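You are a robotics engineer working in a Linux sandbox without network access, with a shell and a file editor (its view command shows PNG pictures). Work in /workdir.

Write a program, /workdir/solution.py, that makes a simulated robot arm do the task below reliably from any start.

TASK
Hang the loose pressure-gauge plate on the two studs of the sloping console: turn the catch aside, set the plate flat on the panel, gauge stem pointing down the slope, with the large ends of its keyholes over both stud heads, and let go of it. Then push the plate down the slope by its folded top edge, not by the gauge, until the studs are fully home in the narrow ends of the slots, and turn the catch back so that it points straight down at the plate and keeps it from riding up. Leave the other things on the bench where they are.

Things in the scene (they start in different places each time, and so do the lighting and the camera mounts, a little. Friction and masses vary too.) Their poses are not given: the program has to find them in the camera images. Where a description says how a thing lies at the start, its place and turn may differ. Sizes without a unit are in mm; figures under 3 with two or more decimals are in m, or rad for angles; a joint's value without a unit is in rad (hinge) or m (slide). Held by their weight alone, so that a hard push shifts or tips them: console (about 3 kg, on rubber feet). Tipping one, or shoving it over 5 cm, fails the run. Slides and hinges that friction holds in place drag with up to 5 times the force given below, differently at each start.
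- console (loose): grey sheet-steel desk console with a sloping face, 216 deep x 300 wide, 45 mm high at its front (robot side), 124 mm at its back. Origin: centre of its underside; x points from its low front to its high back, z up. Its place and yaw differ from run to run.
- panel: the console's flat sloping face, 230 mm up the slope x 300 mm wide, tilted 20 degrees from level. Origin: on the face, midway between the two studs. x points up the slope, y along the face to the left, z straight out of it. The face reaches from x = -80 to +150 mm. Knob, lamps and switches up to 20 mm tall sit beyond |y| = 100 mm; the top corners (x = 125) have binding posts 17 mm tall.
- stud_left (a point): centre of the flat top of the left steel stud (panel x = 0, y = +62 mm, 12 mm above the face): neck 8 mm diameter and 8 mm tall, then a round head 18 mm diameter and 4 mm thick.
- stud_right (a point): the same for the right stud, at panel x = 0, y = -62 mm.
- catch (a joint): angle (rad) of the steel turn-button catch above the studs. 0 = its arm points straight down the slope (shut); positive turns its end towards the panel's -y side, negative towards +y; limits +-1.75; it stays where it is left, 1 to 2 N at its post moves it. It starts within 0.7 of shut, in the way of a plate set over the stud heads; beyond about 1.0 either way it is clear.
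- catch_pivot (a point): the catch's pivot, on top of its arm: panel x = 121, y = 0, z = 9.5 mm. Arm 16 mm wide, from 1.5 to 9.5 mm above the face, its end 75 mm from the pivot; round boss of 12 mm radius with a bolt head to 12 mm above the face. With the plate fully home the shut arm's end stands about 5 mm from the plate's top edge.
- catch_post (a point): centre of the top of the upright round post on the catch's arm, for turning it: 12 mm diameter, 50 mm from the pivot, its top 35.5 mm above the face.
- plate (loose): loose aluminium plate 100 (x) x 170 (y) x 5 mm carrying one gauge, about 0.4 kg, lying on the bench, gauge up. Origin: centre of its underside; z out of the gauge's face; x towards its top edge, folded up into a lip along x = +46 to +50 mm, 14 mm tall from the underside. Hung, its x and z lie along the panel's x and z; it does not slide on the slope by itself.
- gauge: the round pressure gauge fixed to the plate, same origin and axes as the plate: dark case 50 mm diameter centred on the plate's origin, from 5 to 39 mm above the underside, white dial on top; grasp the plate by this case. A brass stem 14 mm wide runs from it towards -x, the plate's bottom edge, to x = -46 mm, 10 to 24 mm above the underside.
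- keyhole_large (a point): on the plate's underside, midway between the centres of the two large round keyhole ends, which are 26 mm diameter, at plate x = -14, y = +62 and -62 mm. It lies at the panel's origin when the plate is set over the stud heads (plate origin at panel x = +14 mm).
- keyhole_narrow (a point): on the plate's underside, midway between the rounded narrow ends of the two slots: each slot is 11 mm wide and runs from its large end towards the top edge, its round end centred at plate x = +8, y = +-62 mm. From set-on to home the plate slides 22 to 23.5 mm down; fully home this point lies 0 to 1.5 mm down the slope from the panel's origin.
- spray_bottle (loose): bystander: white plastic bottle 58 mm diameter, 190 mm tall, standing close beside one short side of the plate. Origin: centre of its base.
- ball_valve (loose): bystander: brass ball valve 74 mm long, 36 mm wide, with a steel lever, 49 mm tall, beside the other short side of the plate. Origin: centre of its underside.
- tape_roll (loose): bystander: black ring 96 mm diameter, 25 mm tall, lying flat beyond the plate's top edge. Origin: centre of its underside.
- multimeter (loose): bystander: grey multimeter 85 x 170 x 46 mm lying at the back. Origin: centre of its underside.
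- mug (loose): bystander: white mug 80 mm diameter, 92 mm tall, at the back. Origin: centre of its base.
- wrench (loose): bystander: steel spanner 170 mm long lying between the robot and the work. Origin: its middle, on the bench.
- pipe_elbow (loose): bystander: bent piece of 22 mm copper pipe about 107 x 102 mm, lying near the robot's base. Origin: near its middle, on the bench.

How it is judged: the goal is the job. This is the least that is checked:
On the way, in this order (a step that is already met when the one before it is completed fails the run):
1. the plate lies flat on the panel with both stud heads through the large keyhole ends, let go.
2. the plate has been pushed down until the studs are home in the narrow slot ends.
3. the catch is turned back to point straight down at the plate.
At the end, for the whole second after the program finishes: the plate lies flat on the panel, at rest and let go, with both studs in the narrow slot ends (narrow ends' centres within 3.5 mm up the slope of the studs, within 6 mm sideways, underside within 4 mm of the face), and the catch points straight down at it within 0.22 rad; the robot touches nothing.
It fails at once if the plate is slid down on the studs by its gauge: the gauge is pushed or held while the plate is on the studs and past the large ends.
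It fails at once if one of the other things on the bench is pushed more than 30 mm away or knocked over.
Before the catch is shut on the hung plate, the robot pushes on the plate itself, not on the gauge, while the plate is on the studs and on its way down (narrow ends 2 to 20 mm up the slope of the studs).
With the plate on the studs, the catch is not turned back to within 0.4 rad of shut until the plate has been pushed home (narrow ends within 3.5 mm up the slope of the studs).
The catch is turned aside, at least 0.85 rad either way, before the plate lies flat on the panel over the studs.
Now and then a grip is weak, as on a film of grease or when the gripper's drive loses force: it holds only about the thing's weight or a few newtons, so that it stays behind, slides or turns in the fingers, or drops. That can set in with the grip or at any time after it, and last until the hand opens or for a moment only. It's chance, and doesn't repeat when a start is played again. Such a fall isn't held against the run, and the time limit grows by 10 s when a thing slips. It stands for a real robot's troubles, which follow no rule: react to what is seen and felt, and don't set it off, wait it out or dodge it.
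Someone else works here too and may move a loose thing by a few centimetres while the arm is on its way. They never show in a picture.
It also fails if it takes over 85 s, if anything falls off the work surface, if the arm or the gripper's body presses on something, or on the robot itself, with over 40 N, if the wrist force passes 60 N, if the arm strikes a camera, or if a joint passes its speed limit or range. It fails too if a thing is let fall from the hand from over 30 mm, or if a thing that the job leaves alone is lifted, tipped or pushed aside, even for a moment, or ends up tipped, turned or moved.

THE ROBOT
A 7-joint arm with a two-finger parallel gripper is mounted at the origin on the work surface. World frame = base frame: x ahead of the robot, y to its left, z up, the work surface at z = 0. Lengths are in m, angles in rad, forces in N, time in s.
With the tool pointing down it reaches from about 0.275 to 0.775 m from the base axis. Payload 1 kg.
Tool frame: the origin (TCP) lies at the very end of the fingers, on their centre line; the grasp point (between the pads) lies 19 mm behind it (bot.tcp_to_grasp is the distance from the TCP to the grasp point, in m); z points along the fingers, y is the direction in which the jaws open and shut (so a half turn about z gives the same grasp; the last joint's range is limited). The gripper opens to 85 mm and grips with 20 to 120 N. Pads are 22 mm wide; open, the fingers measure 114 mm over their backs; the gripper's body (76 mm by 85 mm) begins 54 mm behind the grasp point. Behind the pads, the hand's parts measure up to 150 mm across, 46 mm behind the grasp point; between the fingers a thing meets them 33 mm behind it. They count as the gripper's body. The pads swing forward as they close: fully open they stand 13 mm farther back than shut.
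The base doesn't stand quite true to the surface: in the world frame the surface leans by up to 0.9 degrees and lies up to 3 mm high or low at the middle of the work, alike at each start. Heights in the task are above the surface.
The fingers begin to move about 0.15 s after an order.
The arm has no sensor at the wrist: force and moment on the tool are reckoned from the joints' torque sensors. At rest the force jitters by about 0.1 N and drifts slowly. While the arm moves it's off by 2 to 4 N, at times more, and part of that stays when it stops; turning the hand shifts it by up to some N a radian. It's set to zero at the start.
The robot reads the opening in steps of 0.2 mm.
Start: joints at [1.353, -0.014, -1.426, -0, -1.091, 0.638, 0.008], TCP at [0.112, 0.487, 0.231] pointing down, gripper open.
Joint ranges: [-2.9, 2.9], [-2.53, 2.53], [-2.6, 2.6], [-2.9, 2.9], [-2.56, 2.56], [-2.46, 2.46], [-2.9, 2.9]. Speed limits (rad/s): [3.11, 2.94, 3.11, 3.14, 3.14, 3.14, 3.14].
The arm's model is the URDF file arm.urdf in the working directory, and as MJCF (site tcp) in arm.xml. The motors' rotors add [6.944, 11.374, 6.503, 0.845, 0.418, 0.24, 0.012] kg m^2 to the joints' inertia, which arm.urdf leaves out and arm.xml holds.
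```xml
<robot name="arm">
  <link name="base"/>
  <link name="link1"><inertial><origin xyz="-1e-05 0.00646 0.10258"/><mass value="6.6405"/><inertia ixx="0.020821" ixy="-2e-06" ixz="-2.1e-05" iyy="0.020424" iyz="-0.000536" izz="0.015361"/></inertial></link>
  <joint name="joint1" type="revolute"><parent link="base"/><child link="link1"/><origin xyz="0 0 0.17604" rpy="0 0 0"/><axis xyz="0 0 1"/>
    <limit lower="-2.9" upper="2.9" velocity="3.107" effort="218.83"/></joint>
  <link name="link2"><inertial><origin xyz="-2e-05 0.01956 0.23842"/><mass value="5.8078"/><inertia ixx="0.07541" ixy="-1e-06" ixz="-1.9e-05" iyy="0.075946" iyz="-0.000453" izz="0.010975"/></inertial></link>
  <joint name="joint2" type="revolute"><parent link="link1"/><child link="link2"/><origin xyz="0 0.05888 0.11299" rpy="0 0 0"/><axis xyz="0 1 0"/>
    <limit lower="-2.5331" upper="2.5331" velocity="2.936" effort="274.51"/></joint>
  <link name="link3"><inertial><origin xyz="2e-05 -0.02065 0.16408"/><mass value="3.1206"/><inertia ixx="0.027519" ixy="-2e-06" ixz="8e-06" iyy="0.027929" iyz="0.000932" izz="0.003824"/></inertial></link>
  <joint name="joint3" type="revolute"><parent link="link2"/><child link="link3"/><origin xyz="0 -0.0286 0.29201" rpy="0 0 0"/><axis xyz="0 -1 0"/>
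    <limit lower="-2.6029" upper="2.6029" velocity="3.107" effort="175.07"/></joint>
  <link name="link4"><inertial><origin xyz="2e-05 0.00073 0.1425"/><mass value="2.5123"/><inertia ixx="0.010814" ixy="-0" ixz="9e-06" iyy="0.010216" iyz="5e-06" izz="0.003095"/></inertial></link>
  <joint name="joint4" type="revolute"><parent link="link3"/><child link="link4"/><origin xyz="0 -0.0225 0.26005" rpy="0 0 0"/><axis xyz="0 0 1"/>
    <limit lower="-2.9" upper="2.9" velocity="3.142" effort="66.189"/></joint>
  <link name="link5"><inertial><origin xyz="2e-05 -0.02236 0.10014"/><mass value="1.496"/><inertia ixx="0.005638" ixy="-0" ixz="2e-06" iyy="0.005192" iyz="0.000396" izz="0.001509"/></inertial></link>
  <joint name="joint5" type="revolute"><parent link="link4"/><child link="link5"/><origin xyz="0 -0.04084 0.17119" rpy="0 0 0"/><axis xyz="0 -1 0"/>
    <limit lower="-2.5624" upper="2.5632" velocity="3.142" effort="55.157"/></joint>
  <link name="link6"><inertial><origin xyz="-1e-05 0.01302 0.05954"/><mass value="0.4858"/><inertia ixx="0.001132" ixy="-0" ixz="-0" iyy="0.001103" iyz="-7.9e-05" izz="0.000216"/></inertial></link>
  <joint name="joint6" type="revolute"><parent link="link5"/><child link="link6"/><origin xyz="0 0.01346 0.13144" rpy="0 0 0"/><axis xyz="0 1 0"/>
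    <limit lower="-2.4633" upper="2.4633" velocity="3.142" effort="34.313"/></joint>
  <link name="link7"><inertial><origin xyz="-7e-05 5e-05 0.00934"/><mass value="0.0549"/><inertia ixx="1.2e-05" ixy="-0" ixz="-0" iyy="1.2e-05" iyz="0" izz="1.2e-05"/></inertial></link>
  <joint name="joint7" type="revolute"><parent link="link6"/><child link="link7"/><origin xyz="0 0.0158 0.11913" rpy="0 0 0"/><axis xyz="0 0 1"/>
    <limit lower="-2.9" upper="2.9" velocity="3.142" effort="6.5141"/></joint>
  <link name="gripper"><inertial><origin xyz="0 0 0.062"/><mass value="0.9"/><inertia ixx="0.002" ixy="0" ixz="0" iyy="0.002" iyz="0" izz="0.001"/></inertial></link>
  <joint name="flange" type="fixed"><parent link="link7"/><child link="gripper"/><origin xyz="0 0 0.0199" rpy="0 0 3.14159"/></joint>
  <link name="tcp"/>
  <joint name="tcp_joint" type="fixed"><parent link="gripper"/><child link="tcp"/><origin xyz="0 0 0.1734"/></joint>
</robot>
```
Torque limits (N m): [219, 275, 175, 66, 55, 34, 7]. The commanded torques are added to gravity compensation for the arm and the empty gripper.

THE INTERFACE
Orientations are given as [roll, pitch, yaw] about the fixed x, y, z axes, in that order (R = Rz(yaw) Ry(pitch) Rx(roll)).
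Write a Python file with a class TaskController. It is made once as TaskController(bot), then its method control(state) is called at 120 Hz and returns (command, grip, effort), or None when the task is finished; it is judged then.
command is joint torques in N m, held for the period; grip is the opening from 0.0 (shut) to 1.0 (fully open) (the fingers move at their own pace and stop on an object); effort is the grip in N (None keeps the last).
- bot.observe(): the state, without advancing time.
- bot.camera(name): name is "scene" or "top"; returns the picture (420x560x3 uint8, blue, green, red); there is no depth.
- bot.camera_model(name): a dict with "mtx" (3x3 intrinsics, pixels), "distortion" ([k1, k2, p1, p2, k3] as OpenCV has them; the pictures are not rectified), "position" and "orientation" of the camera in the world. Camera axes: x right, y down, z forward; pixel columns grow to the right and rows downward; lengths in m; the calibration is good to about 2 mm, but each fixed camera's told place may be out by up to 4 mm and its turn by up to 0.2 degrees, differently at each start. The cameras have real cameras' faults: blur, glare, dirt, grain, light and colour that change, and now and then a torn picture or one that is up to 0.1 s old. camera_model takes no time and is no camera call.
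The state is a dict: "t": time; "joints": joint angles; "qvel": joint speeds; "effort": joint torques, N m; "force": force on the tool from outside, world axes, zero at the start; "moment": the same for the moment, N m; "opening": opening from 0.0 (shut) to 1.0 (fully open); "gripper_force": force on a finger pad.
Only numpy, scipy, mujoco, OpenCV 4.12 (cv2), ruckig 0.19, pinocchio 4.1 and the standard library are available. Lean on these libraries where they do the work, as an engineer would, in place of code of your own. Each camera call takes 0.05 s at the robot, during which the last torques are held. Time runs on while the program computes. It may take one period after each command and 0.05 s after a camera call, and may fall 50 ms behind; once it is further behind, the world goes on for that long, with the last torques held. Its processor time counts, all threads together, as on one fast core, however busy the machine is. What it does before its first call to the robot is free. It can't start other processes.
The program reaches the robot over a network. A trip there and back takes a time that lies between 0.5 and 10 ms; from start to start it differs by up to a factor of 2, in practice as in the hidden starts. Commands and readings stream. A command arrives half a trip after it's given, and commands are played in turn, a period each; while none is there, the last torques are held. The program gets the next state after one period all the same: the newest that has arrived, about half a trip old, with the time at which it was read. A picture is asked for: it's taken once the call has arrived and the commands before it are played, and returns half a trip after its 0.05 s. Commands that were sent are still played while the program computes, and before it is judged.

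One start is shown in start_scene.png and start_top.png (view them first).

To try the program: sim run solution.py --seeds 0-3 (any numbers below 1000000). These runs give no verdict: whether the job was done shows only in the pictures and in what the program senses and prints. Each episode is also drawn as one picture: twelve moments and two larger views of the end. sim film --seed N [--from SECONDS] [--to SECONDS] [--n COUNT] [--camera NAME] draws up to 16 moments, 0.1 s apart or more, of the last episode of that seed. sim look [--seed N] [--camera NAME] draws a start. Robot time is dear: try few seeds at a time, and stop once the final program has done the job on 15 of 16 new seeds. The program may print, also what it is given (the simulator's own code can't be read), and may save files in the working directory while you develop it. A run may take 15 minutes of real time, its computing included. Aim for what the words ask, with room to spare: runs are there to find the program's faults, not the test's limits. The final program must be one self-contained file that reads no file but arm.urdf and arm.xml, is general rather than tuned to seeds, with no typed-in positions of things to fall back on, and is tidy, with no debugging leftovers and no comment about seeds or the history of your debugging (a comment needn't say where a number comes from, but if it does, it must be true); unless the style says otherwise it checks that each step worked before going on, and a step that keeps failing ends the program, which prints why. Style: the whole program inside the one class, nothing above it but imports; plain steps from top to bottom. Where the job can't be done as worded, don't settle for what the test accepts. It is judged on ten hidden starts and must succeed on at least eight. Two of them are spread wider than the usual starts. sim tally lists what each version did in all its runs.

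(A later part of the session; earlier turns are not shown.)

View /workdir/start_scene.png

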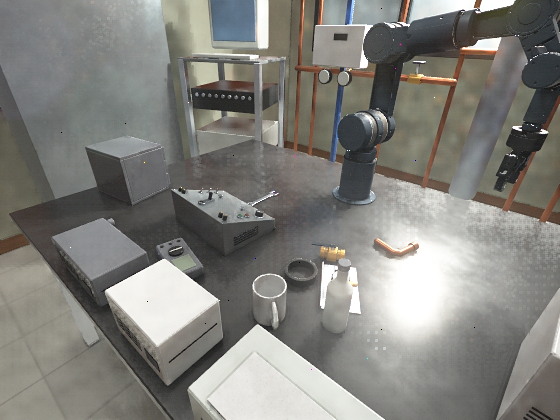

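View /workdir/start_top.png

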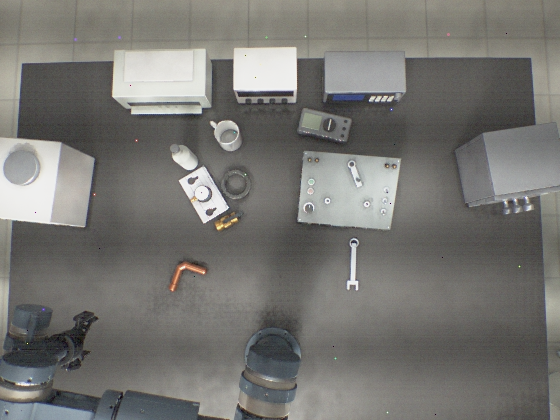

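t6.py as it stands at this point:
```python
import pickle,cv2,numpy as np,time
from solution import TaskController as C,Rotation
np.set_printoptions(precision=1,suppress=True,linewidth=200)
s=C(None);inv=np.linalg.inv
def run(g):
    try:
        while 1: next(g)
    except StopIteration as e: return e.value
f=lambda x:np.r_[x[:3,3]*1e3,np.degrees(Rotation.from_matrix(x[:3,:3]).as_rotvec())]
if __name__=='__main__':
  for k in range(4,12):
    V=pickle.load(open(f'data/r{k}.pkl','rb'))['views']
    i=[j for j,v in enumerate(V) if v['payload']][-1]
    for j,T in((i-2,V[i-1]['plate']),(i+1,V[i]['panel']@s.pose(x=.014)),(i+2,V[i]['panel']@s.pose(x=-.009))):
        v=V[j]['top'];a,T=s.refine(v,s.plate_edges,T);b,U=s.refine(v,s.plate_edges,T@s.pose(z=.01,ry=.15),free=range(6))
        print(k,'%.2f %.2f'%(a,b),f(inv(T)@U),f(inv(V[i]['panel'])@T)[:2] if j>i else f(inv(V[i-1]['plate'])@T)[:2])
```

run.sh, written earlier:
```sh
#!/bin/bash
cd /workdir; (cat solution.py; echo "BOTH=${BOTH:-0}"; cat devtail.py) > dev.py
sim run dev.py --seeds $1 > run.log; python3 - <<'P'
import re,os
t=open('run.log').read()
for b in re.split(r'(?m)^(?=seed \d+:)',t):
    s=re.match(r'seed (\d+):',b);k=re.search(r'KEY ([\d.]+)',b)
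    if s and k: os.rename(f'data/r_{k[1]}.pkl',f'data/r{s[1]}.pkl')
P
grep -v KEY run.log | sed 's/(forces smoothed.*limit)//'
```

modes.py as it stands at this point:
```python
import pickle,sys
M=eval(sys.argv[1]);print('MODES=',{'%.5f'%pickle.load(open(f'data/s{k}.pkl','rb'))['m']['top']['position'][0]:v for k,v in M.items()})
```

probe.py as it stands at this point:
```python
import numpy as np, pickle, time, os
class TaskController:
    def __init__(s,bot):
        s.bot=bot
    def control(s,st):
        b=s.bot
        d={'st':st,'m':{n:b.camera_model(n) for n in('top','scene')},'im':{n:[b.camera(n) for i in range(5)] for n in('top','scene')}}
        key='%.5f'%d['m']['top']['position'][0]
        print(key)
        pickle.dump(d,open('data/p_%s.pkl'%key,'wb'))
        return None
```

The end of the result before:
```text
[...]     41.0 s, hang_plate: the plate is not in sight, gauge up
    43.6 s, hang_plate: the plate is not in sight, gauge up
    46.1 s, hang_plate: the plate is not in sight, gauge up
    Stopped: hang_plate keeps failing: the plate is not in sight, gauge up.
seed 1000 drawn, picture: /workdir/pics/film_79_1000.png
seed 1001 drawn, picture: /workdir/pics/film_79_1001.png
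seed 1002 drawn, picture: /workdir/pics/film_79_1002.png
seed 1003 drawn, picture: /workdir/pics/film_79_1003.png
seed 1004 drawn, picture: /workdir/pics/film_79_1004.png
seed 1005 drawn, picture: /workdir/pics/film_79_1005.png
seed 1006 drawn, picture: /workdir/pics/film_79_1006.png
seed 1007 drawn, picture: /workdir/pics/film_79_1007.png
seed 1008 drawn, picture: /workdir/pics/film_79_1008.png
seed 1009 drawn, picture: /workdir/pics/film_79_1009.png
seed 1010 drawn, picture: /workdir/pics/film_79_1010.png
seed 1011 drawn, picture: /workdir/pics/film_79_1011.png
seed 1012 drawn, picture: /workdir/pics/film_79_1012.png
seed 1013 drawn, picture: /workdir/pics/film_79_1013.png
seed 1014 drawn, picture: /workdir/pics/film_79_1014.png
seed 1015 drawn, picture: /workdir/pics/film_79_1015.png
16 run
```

```bash
cd /workdir; cp solution.py v1.py; cp noted.py solution.py; ./run.sh 1001,1006,1015 | grep -v ' stud '; python3 - <<'E'
from t6 import *
out=[]
for k in (1001,1006,1015,15,22):
    V=pickle.load(open(f'data/r{k}.pkl','rb'))['views'];i=[j for j,v in enumerate(V) if v['payload']][0];c=[]
    for v in V[i:i+2]:
        w=v['top'];s.projection=w['projection']
        im=cv2.resize(np.clip(w['grey'],0,255).astype('u1'),None,fx=4,fy=4,interpolation=2)
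        c.append(cv2.getRectSubPix(im,(390,330),tuple(np.round(s.project(v['panel'],[0.02,0,0])*4))))
    out.append(np.vstack(c))
cv2.imwrite('pics/z.png',np.hstack(out))
E
```

View /workdir/pics/z.png

```text
seed 1001: ran (45.93 s, 0.15 s of it while the program computed)
  peaks : {'wrist_N': 17.19, 'joint_speed': 0.61}; upsets: ['console was moved 31 mm at 2.8 s']
  printed:
    3.3 console 1.00 [19.2 23.9 -7.0 -0.0 -0.0 -0.1]
    3.3 catch -0.36
    19.9 catch -1.58
    20.2 plate 0.94 [476.9 -287.0 6.2 -0.7 -0.3 -45.6]
    23.7 moved? 0.90 [-1.1 0.0 -0.0 0.0 -0.0 -0.4]
    26.5 grip 48.17 71.40 [-0.1 -0.8 7.3 -0.0 0.0 -0.0]
    30.1 hover 48.17 72.66
    30.7 inhand 0.52 [3.0 0.9 0.0 -0.0 0.0 -0.1]
    32.8 seat [0.1 -0.0 0.7 -0.0 0.0 0.1]
    34.9 catch -1.58
    35.3 plate 0.42 [755.6 -58.5 3.3 -0.7 0.0 6.1]
    35.3 s, hang_plate: the plate does not lie flat over the studs
    36.1   free 0.42 0.58 [71.9 -29.9 -232.1 -27.9 39.8 169.3]
    36.1 plate 0.58 [830.3 -83.4 -228.5 30.2 -39.7 -170.6]
    39.4   free 0.43 0.51 [0.9 0.1 -2.8 -38.5 -27.5 164.6]
    39.4 plate 0.51 [754.0 -58.8 0.5 -20.5 25.1 -3.6]
    39.4 s, hang_plate: the plate is not in sight, gauge up
    40.2   free 0.43 0.51 [0.9 0.1 -2.8 -38.5 -27.5 164.6]
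    40.2 plate 0.51 [754.0 -58.8 0.5 -20.5 25.1 -3.6]
    42.0   free 0.44 0.49 [1.0 -0.7 -2.6 -38.7 -28.1 163.7]
    42.0 plate 0.49 [753.9 -58.1 0.6 -21.0 25.3 -4.3]
    42.0 s, hang_plate: the plate is not in sight, gauge up
    42.7   free 0.44 0.49 [1.0 -0.7 -2.6 -38.7 -28.1 163.7]
    42.7 plate 0.49 [753.9 -58.1 0.6 -21.0 25.3 -4.3]
    44.5   free 0.43 0.56 [-97.8 32.6 -315.0 25.9 -40.2 170.2]
    44.5 plate 0.56 [855.6 -86.2 -311.4 -26.3 -18.2 2.3]
    44.5 s, hang_plate: the plate is not in sight, gauge up
    Stopped: hang_plate keeps failing: the plate is not in sight, gauge up.
seed 1006: ran (42.74 s, 0.1 s of it while the program computed)
  peaks : {'wrist_N': 17.52, 'joint_speed': 0.62}; upsets: ['console was moved 27 mm at 3.4 s']
  printed:
    4.1 console 1.00 [25.8 -2.6 -9.4 0.0 0.0 0.0]
    4.1 catch -0.36
    20.8 catch -1.54
    21.1 plate 1.00 [529.2 175.3 0.2 -0.7 -0.2 -29.7]
    24.5 moved? 0.63 [-0.3 -0.4 0.0 -0.0 0.0 0.0]
    27.3 grip 48.17 71.27 [-0.2 -0.7 7.2 -0.1 0.0 0.1]
    30.9 hover 48.17 72.60
    31.4 inhand 0.53 [-2.0 0.4 0.0 0.0 -0.0 0.2]
    33.5 seat [0.1 0.1 0.5 0.0 0.0 -0.1]
    35.6 catch -1.54
    36.1 plate 0.46 [776.6 10.6 2.4 -0.0 1.1 175.2]
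    36.1 s, hang_plate: the plate does not lie flat over the studs
    36.8   free 0.46 0.50 [8.3 1.8 29.8 -12.6 -21.1 5.7]
    36.8 plate 0.50 [768.1 9.9 32.2 -31.9 19.8 -175.2]
    41.0   free 0.37 0.62 [-102.5 -276.6 -202.2 71.7 2.5 -164.8]
    41.0 plate 0.62 [790.8 4.4 -45.4 -0.9 27.0 -6.1]
    Stopped: the next move is out of the arm's reach.
seed 1015: ran (47.53 s, 0.13 s of it while the program computed)
  peaks : {'wrist_N': 19.9, 'joint_speed': 0.62}; upsets: ['console was moved 29 mm at 3.3 s']
  printed:
    4.0 console 1.00 [-23.7 12.6 8.6 0.0 0.0 0.1]
    4.0 catch 0.36
    20.9 catch 1.52
    21.2 plate 1.00 [439.9 235.1 -0.5 -0.7 0.3 48.3]
    24.7 moved? 0.68 [-0.5 0.2 0.0 -0.0 0.0 -0.3]
    27.4 grip 48.17 72.20 [-0.2 0.1 7.4 -0.0 0.0 -0.1]
    31.0 hover 48.17 72.70
    31.5 inhand 0.66 [0.7 -1.1 0.0 -0.0 -0.0 -0.6]
    33.7 seat [-0.0 0.0 0.6 0.0 0.0 -0.1]
    35.7 catch 1.52
    36.2 plate 0.58 [14.2 -0.3 0.0 -0.0 -0.0 0.0]
    36.2 s, hang_plate: the plate does not lie flat over the studs
    37.0   free 0.58 0.59 [-1.2 -0.2 0.5 -1.7 4.8 0.1]
    37.0 plate 0.58 [14.2 -0.3 0.0 -0.0 -0.0 0.0]
    41.0   free 0.45 0.54 [289.9 198.0 -153.2 -57.5 4.3 -151.2]
    41.0 plate 0.54 [762.9 -54.8 22.4 -31.8 1.1 -167.8]
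    41.0 s, hang_plate: the plate is not in sight, gauge up
    41.8   free 0.45 0.54 [289.9 198.0 -153.2 -57.5 4.3 -151.2]
    41.8 plate 0.54 [762.9 -54.8 22.4 -31.8 1.1 -167.8]
    43.6   free 0.46 0.52 [289.7 197.9 -148.2 -56.5 4.4 -151.5]
    43.6 plate 0.52 [761.0 -54.7 26.9 -30.7 1.1 -167.9]
    43.6 s, hang_plate: the plate is not in sight, gauge up
    44.3   free 0.46 0.52 [289.7 197.9 -148.2 -56.5 4.4 -151.5]
    44.3 plate 0.52 [761.0 -54.7 26.9 -30.7 1.1 -167.9]
    46.1   free 0.45 0.56 [288.0 202.5 -162.1 10.5 50.6 22.8]
    46.1 plate 0.56 [765.0 -50.8 13.3 7.9 30.3 14.6]
    46.1 s, hang_plate: the plate is not in sight, gauge up
    Stopped: hang_plate keeps failing: the plate is not in sight, gauge up.
seed 1001 drawn, picture: /workdir/pics/film_82_1001.png
seed 1006 drawn, picture: /workdir/pics/film_82_1006.png
seed 1015 drawn, picture: /workdir/pics/film_82_1015.png
3 run
```

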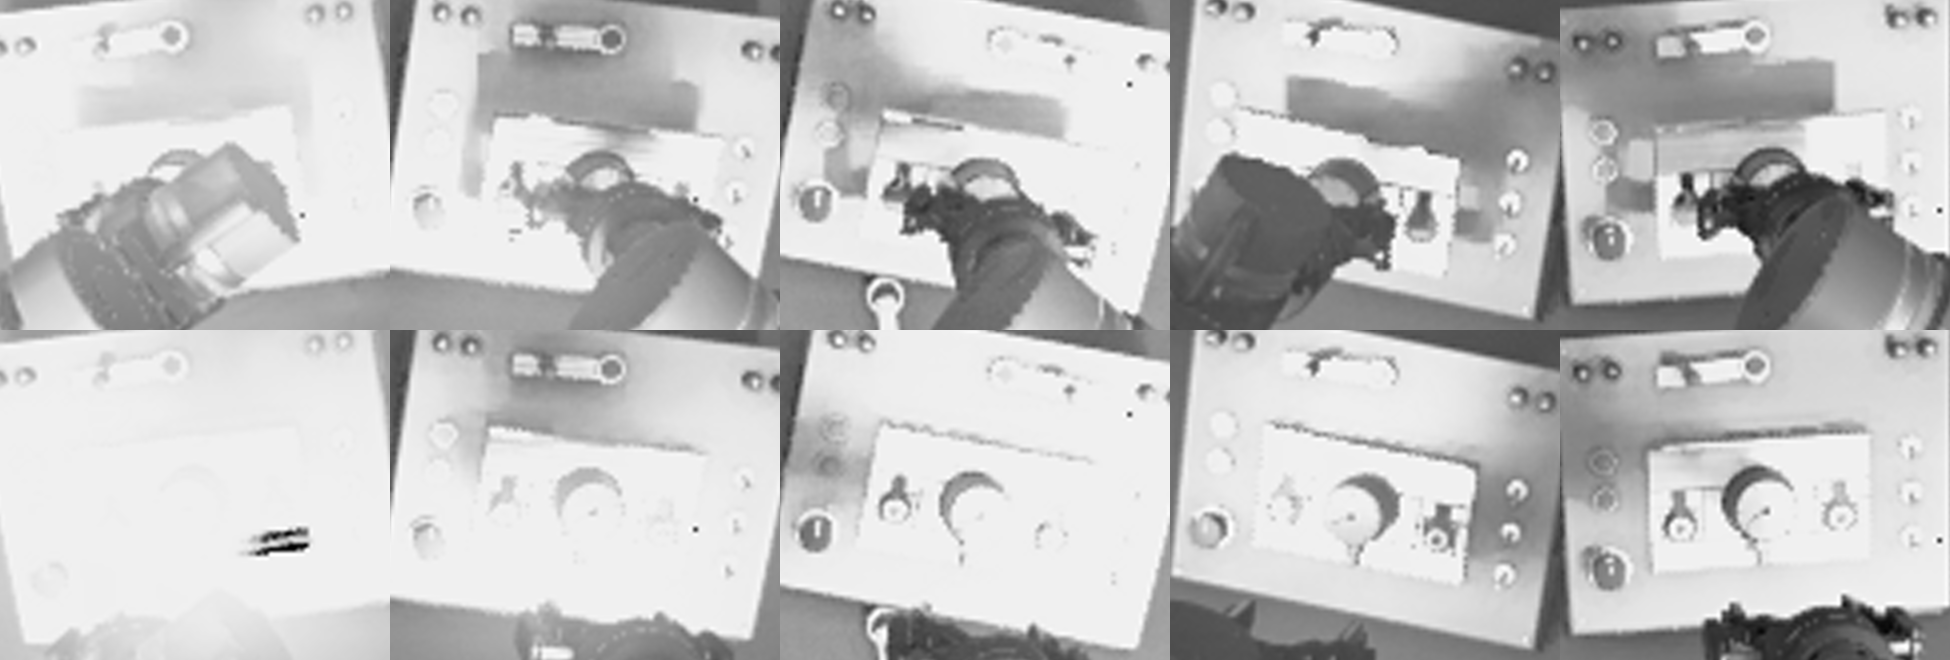

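```bash
cd /workdir; sed -i "s/for n in('top','scene')}}/for n in('top',)}}/" probe.py; sim run probe.py --seeds 100-159 > probe.log; cat > tc.py <<'E'
from t6 import *
import re,os,glob
for k,key in re.findall(r'seed (\d+):.*?printed:\s+([\d.]+)',open('probe.log').read(),re.S):
    if os.path.exists(f'data/p_{key}.pkl'): os.rename(f'data/p_{key}.pkl',f'data/s{k}.pkl')
def catch():
    field = s.gradients(0.6, 6.0)
    dark = cv2.GaussianBlur(s.picture, (0, 0), 3.0) - cv2.GaussianBlur(s.picture, (0, 0), 1.2)
    A, arm, post = np.arange(-1.76, 1.77, 0.02), [], []
    for a in A:
        F = s.panel @ s.pose(x=.121, rz=a);p, n = s.outline(F, s.catch_edges)
        arm.append(abs((s.sample(field, p[None])[0] * n).sum(axis=1)).mean());post.append(s.project(F, [-.05, 0, 0.028]))
    post = s.sample(dark, np.array([post]))[0];sc=arm / np.max(arm) + 0.6 * post / max(post.max(), 5.0);i=sc.argmax()
    return A[i],arm[i],post[i],sc[i]-sc[abs(A-A[i])>.4].max()
class B:
    def camera(b,n): b.i+=1;return d['im'][n][b.i%5]
    def camera_model(b,n): return d['m'][n]
    def observe(b): return d['st']
    i=0
s.bot=B();R=[]
for k in range(100,160):
    if not os.path.exists(f'data/s{k}.pkl'): continue
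    d=pickle.load(open(f'data/s{k}.pkl','rb'));s.state=d['st'];s.q=d['st']['joints'];e=run(s.survey());run(s.find_plate())
    c=catch();cs=s.refine(s.face_edges,s.panel@inv(s.foot_to_panel),s.foot_to_panel)[0];ps=s.refine(s.plate_edges,s.plate)[0] if s.plate is not None else 0
    if min(cs,ps)<.92: print(k,e,cs,ps)
    im=cv2.cvtColor(cv2.resize(np.clip(s.picture,0,255).astype('u1'),None,fx=2,fy=2,interpolation=2),8)
    for T,E in((s.panel@s.pose(x=.121,rz=c[0]),s.catch_edges[::3]),(s.plate,s.plate_edges[::2])):
        if T is not None:
            for u in s.outline(T,E)[0]: cv2.circle(im,tuple(np.round(u*2+.5).astype(int)),1,(0,0,255),-1)
    im=im[180:560,250:890].copy();cv2.putText(im,'%d %.2f %.2f %.1f %.2f'%(k,*c),(5,20),0,.7,(255,0,0),2);R.append((min(c[1],c[3],cs-.55,ps-.55),k,c,im,np.r_[f(s.panel)[[0,1,5]],f(s.plate if ps else np.eye(4))[[0,1,5]]]))
R.sort(key=lambda r:r[0]);X=np.array([r[4] for r in R]);print(len(R),X.min(0),X.max(0))
cv2.imwrite('pics/z.png',np.vstack([np.hstack([r[3] for r in R[i:i+3]]) for i in(0,3,6)]))
for k in(1001,1006,1015,11,15,22):
    o=[]
    for v in pickle.load(open(f'data/r{k}.pkl','rb'))['views'][1:10]:
        w=v['top'];s.picture,s.unhidden,s.projection=w['grey'],w['clear'],w['projection'];s.panel=v['panel']
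        a,T=s.refine(s.face_edges,s.panel@inv(s.foot_to_panel),s.foot_to_panel)
        o.append('%.2f/%.2f/%.0f/%.2f'%catch()+'(%.2f %.1f)'%(a,s.distance(T,s.panel)*1e3))
    print(k,*o)
E
python3 tc.py
```

View /workdir/pics/z.png

```text
Traceback (most recent call last):
  File "/workdir/tc.py", line 22, in <module>
    d=pickle.load(open(f'data/s{k}.pkl','rb'));s.state=d['st'];s.q=d['st']['joints'];e=run(s.survey());run(s.find_plate())
                                                                                                       ~~~^^^^^^^^^^^^^^^^
  File "/workdir/t6.py", line 7, in run
    while 1: next(g)
             ~~~~^^^
  File "/workdir/solution.py", line 340, in find_plate
    self.note('plate',seen,self.on_panel(plate) if self.over_panel(plate) else plate)
    ^^^^^^^^^
AttributeError: 'TaskController' object has no attribute 'note'
```

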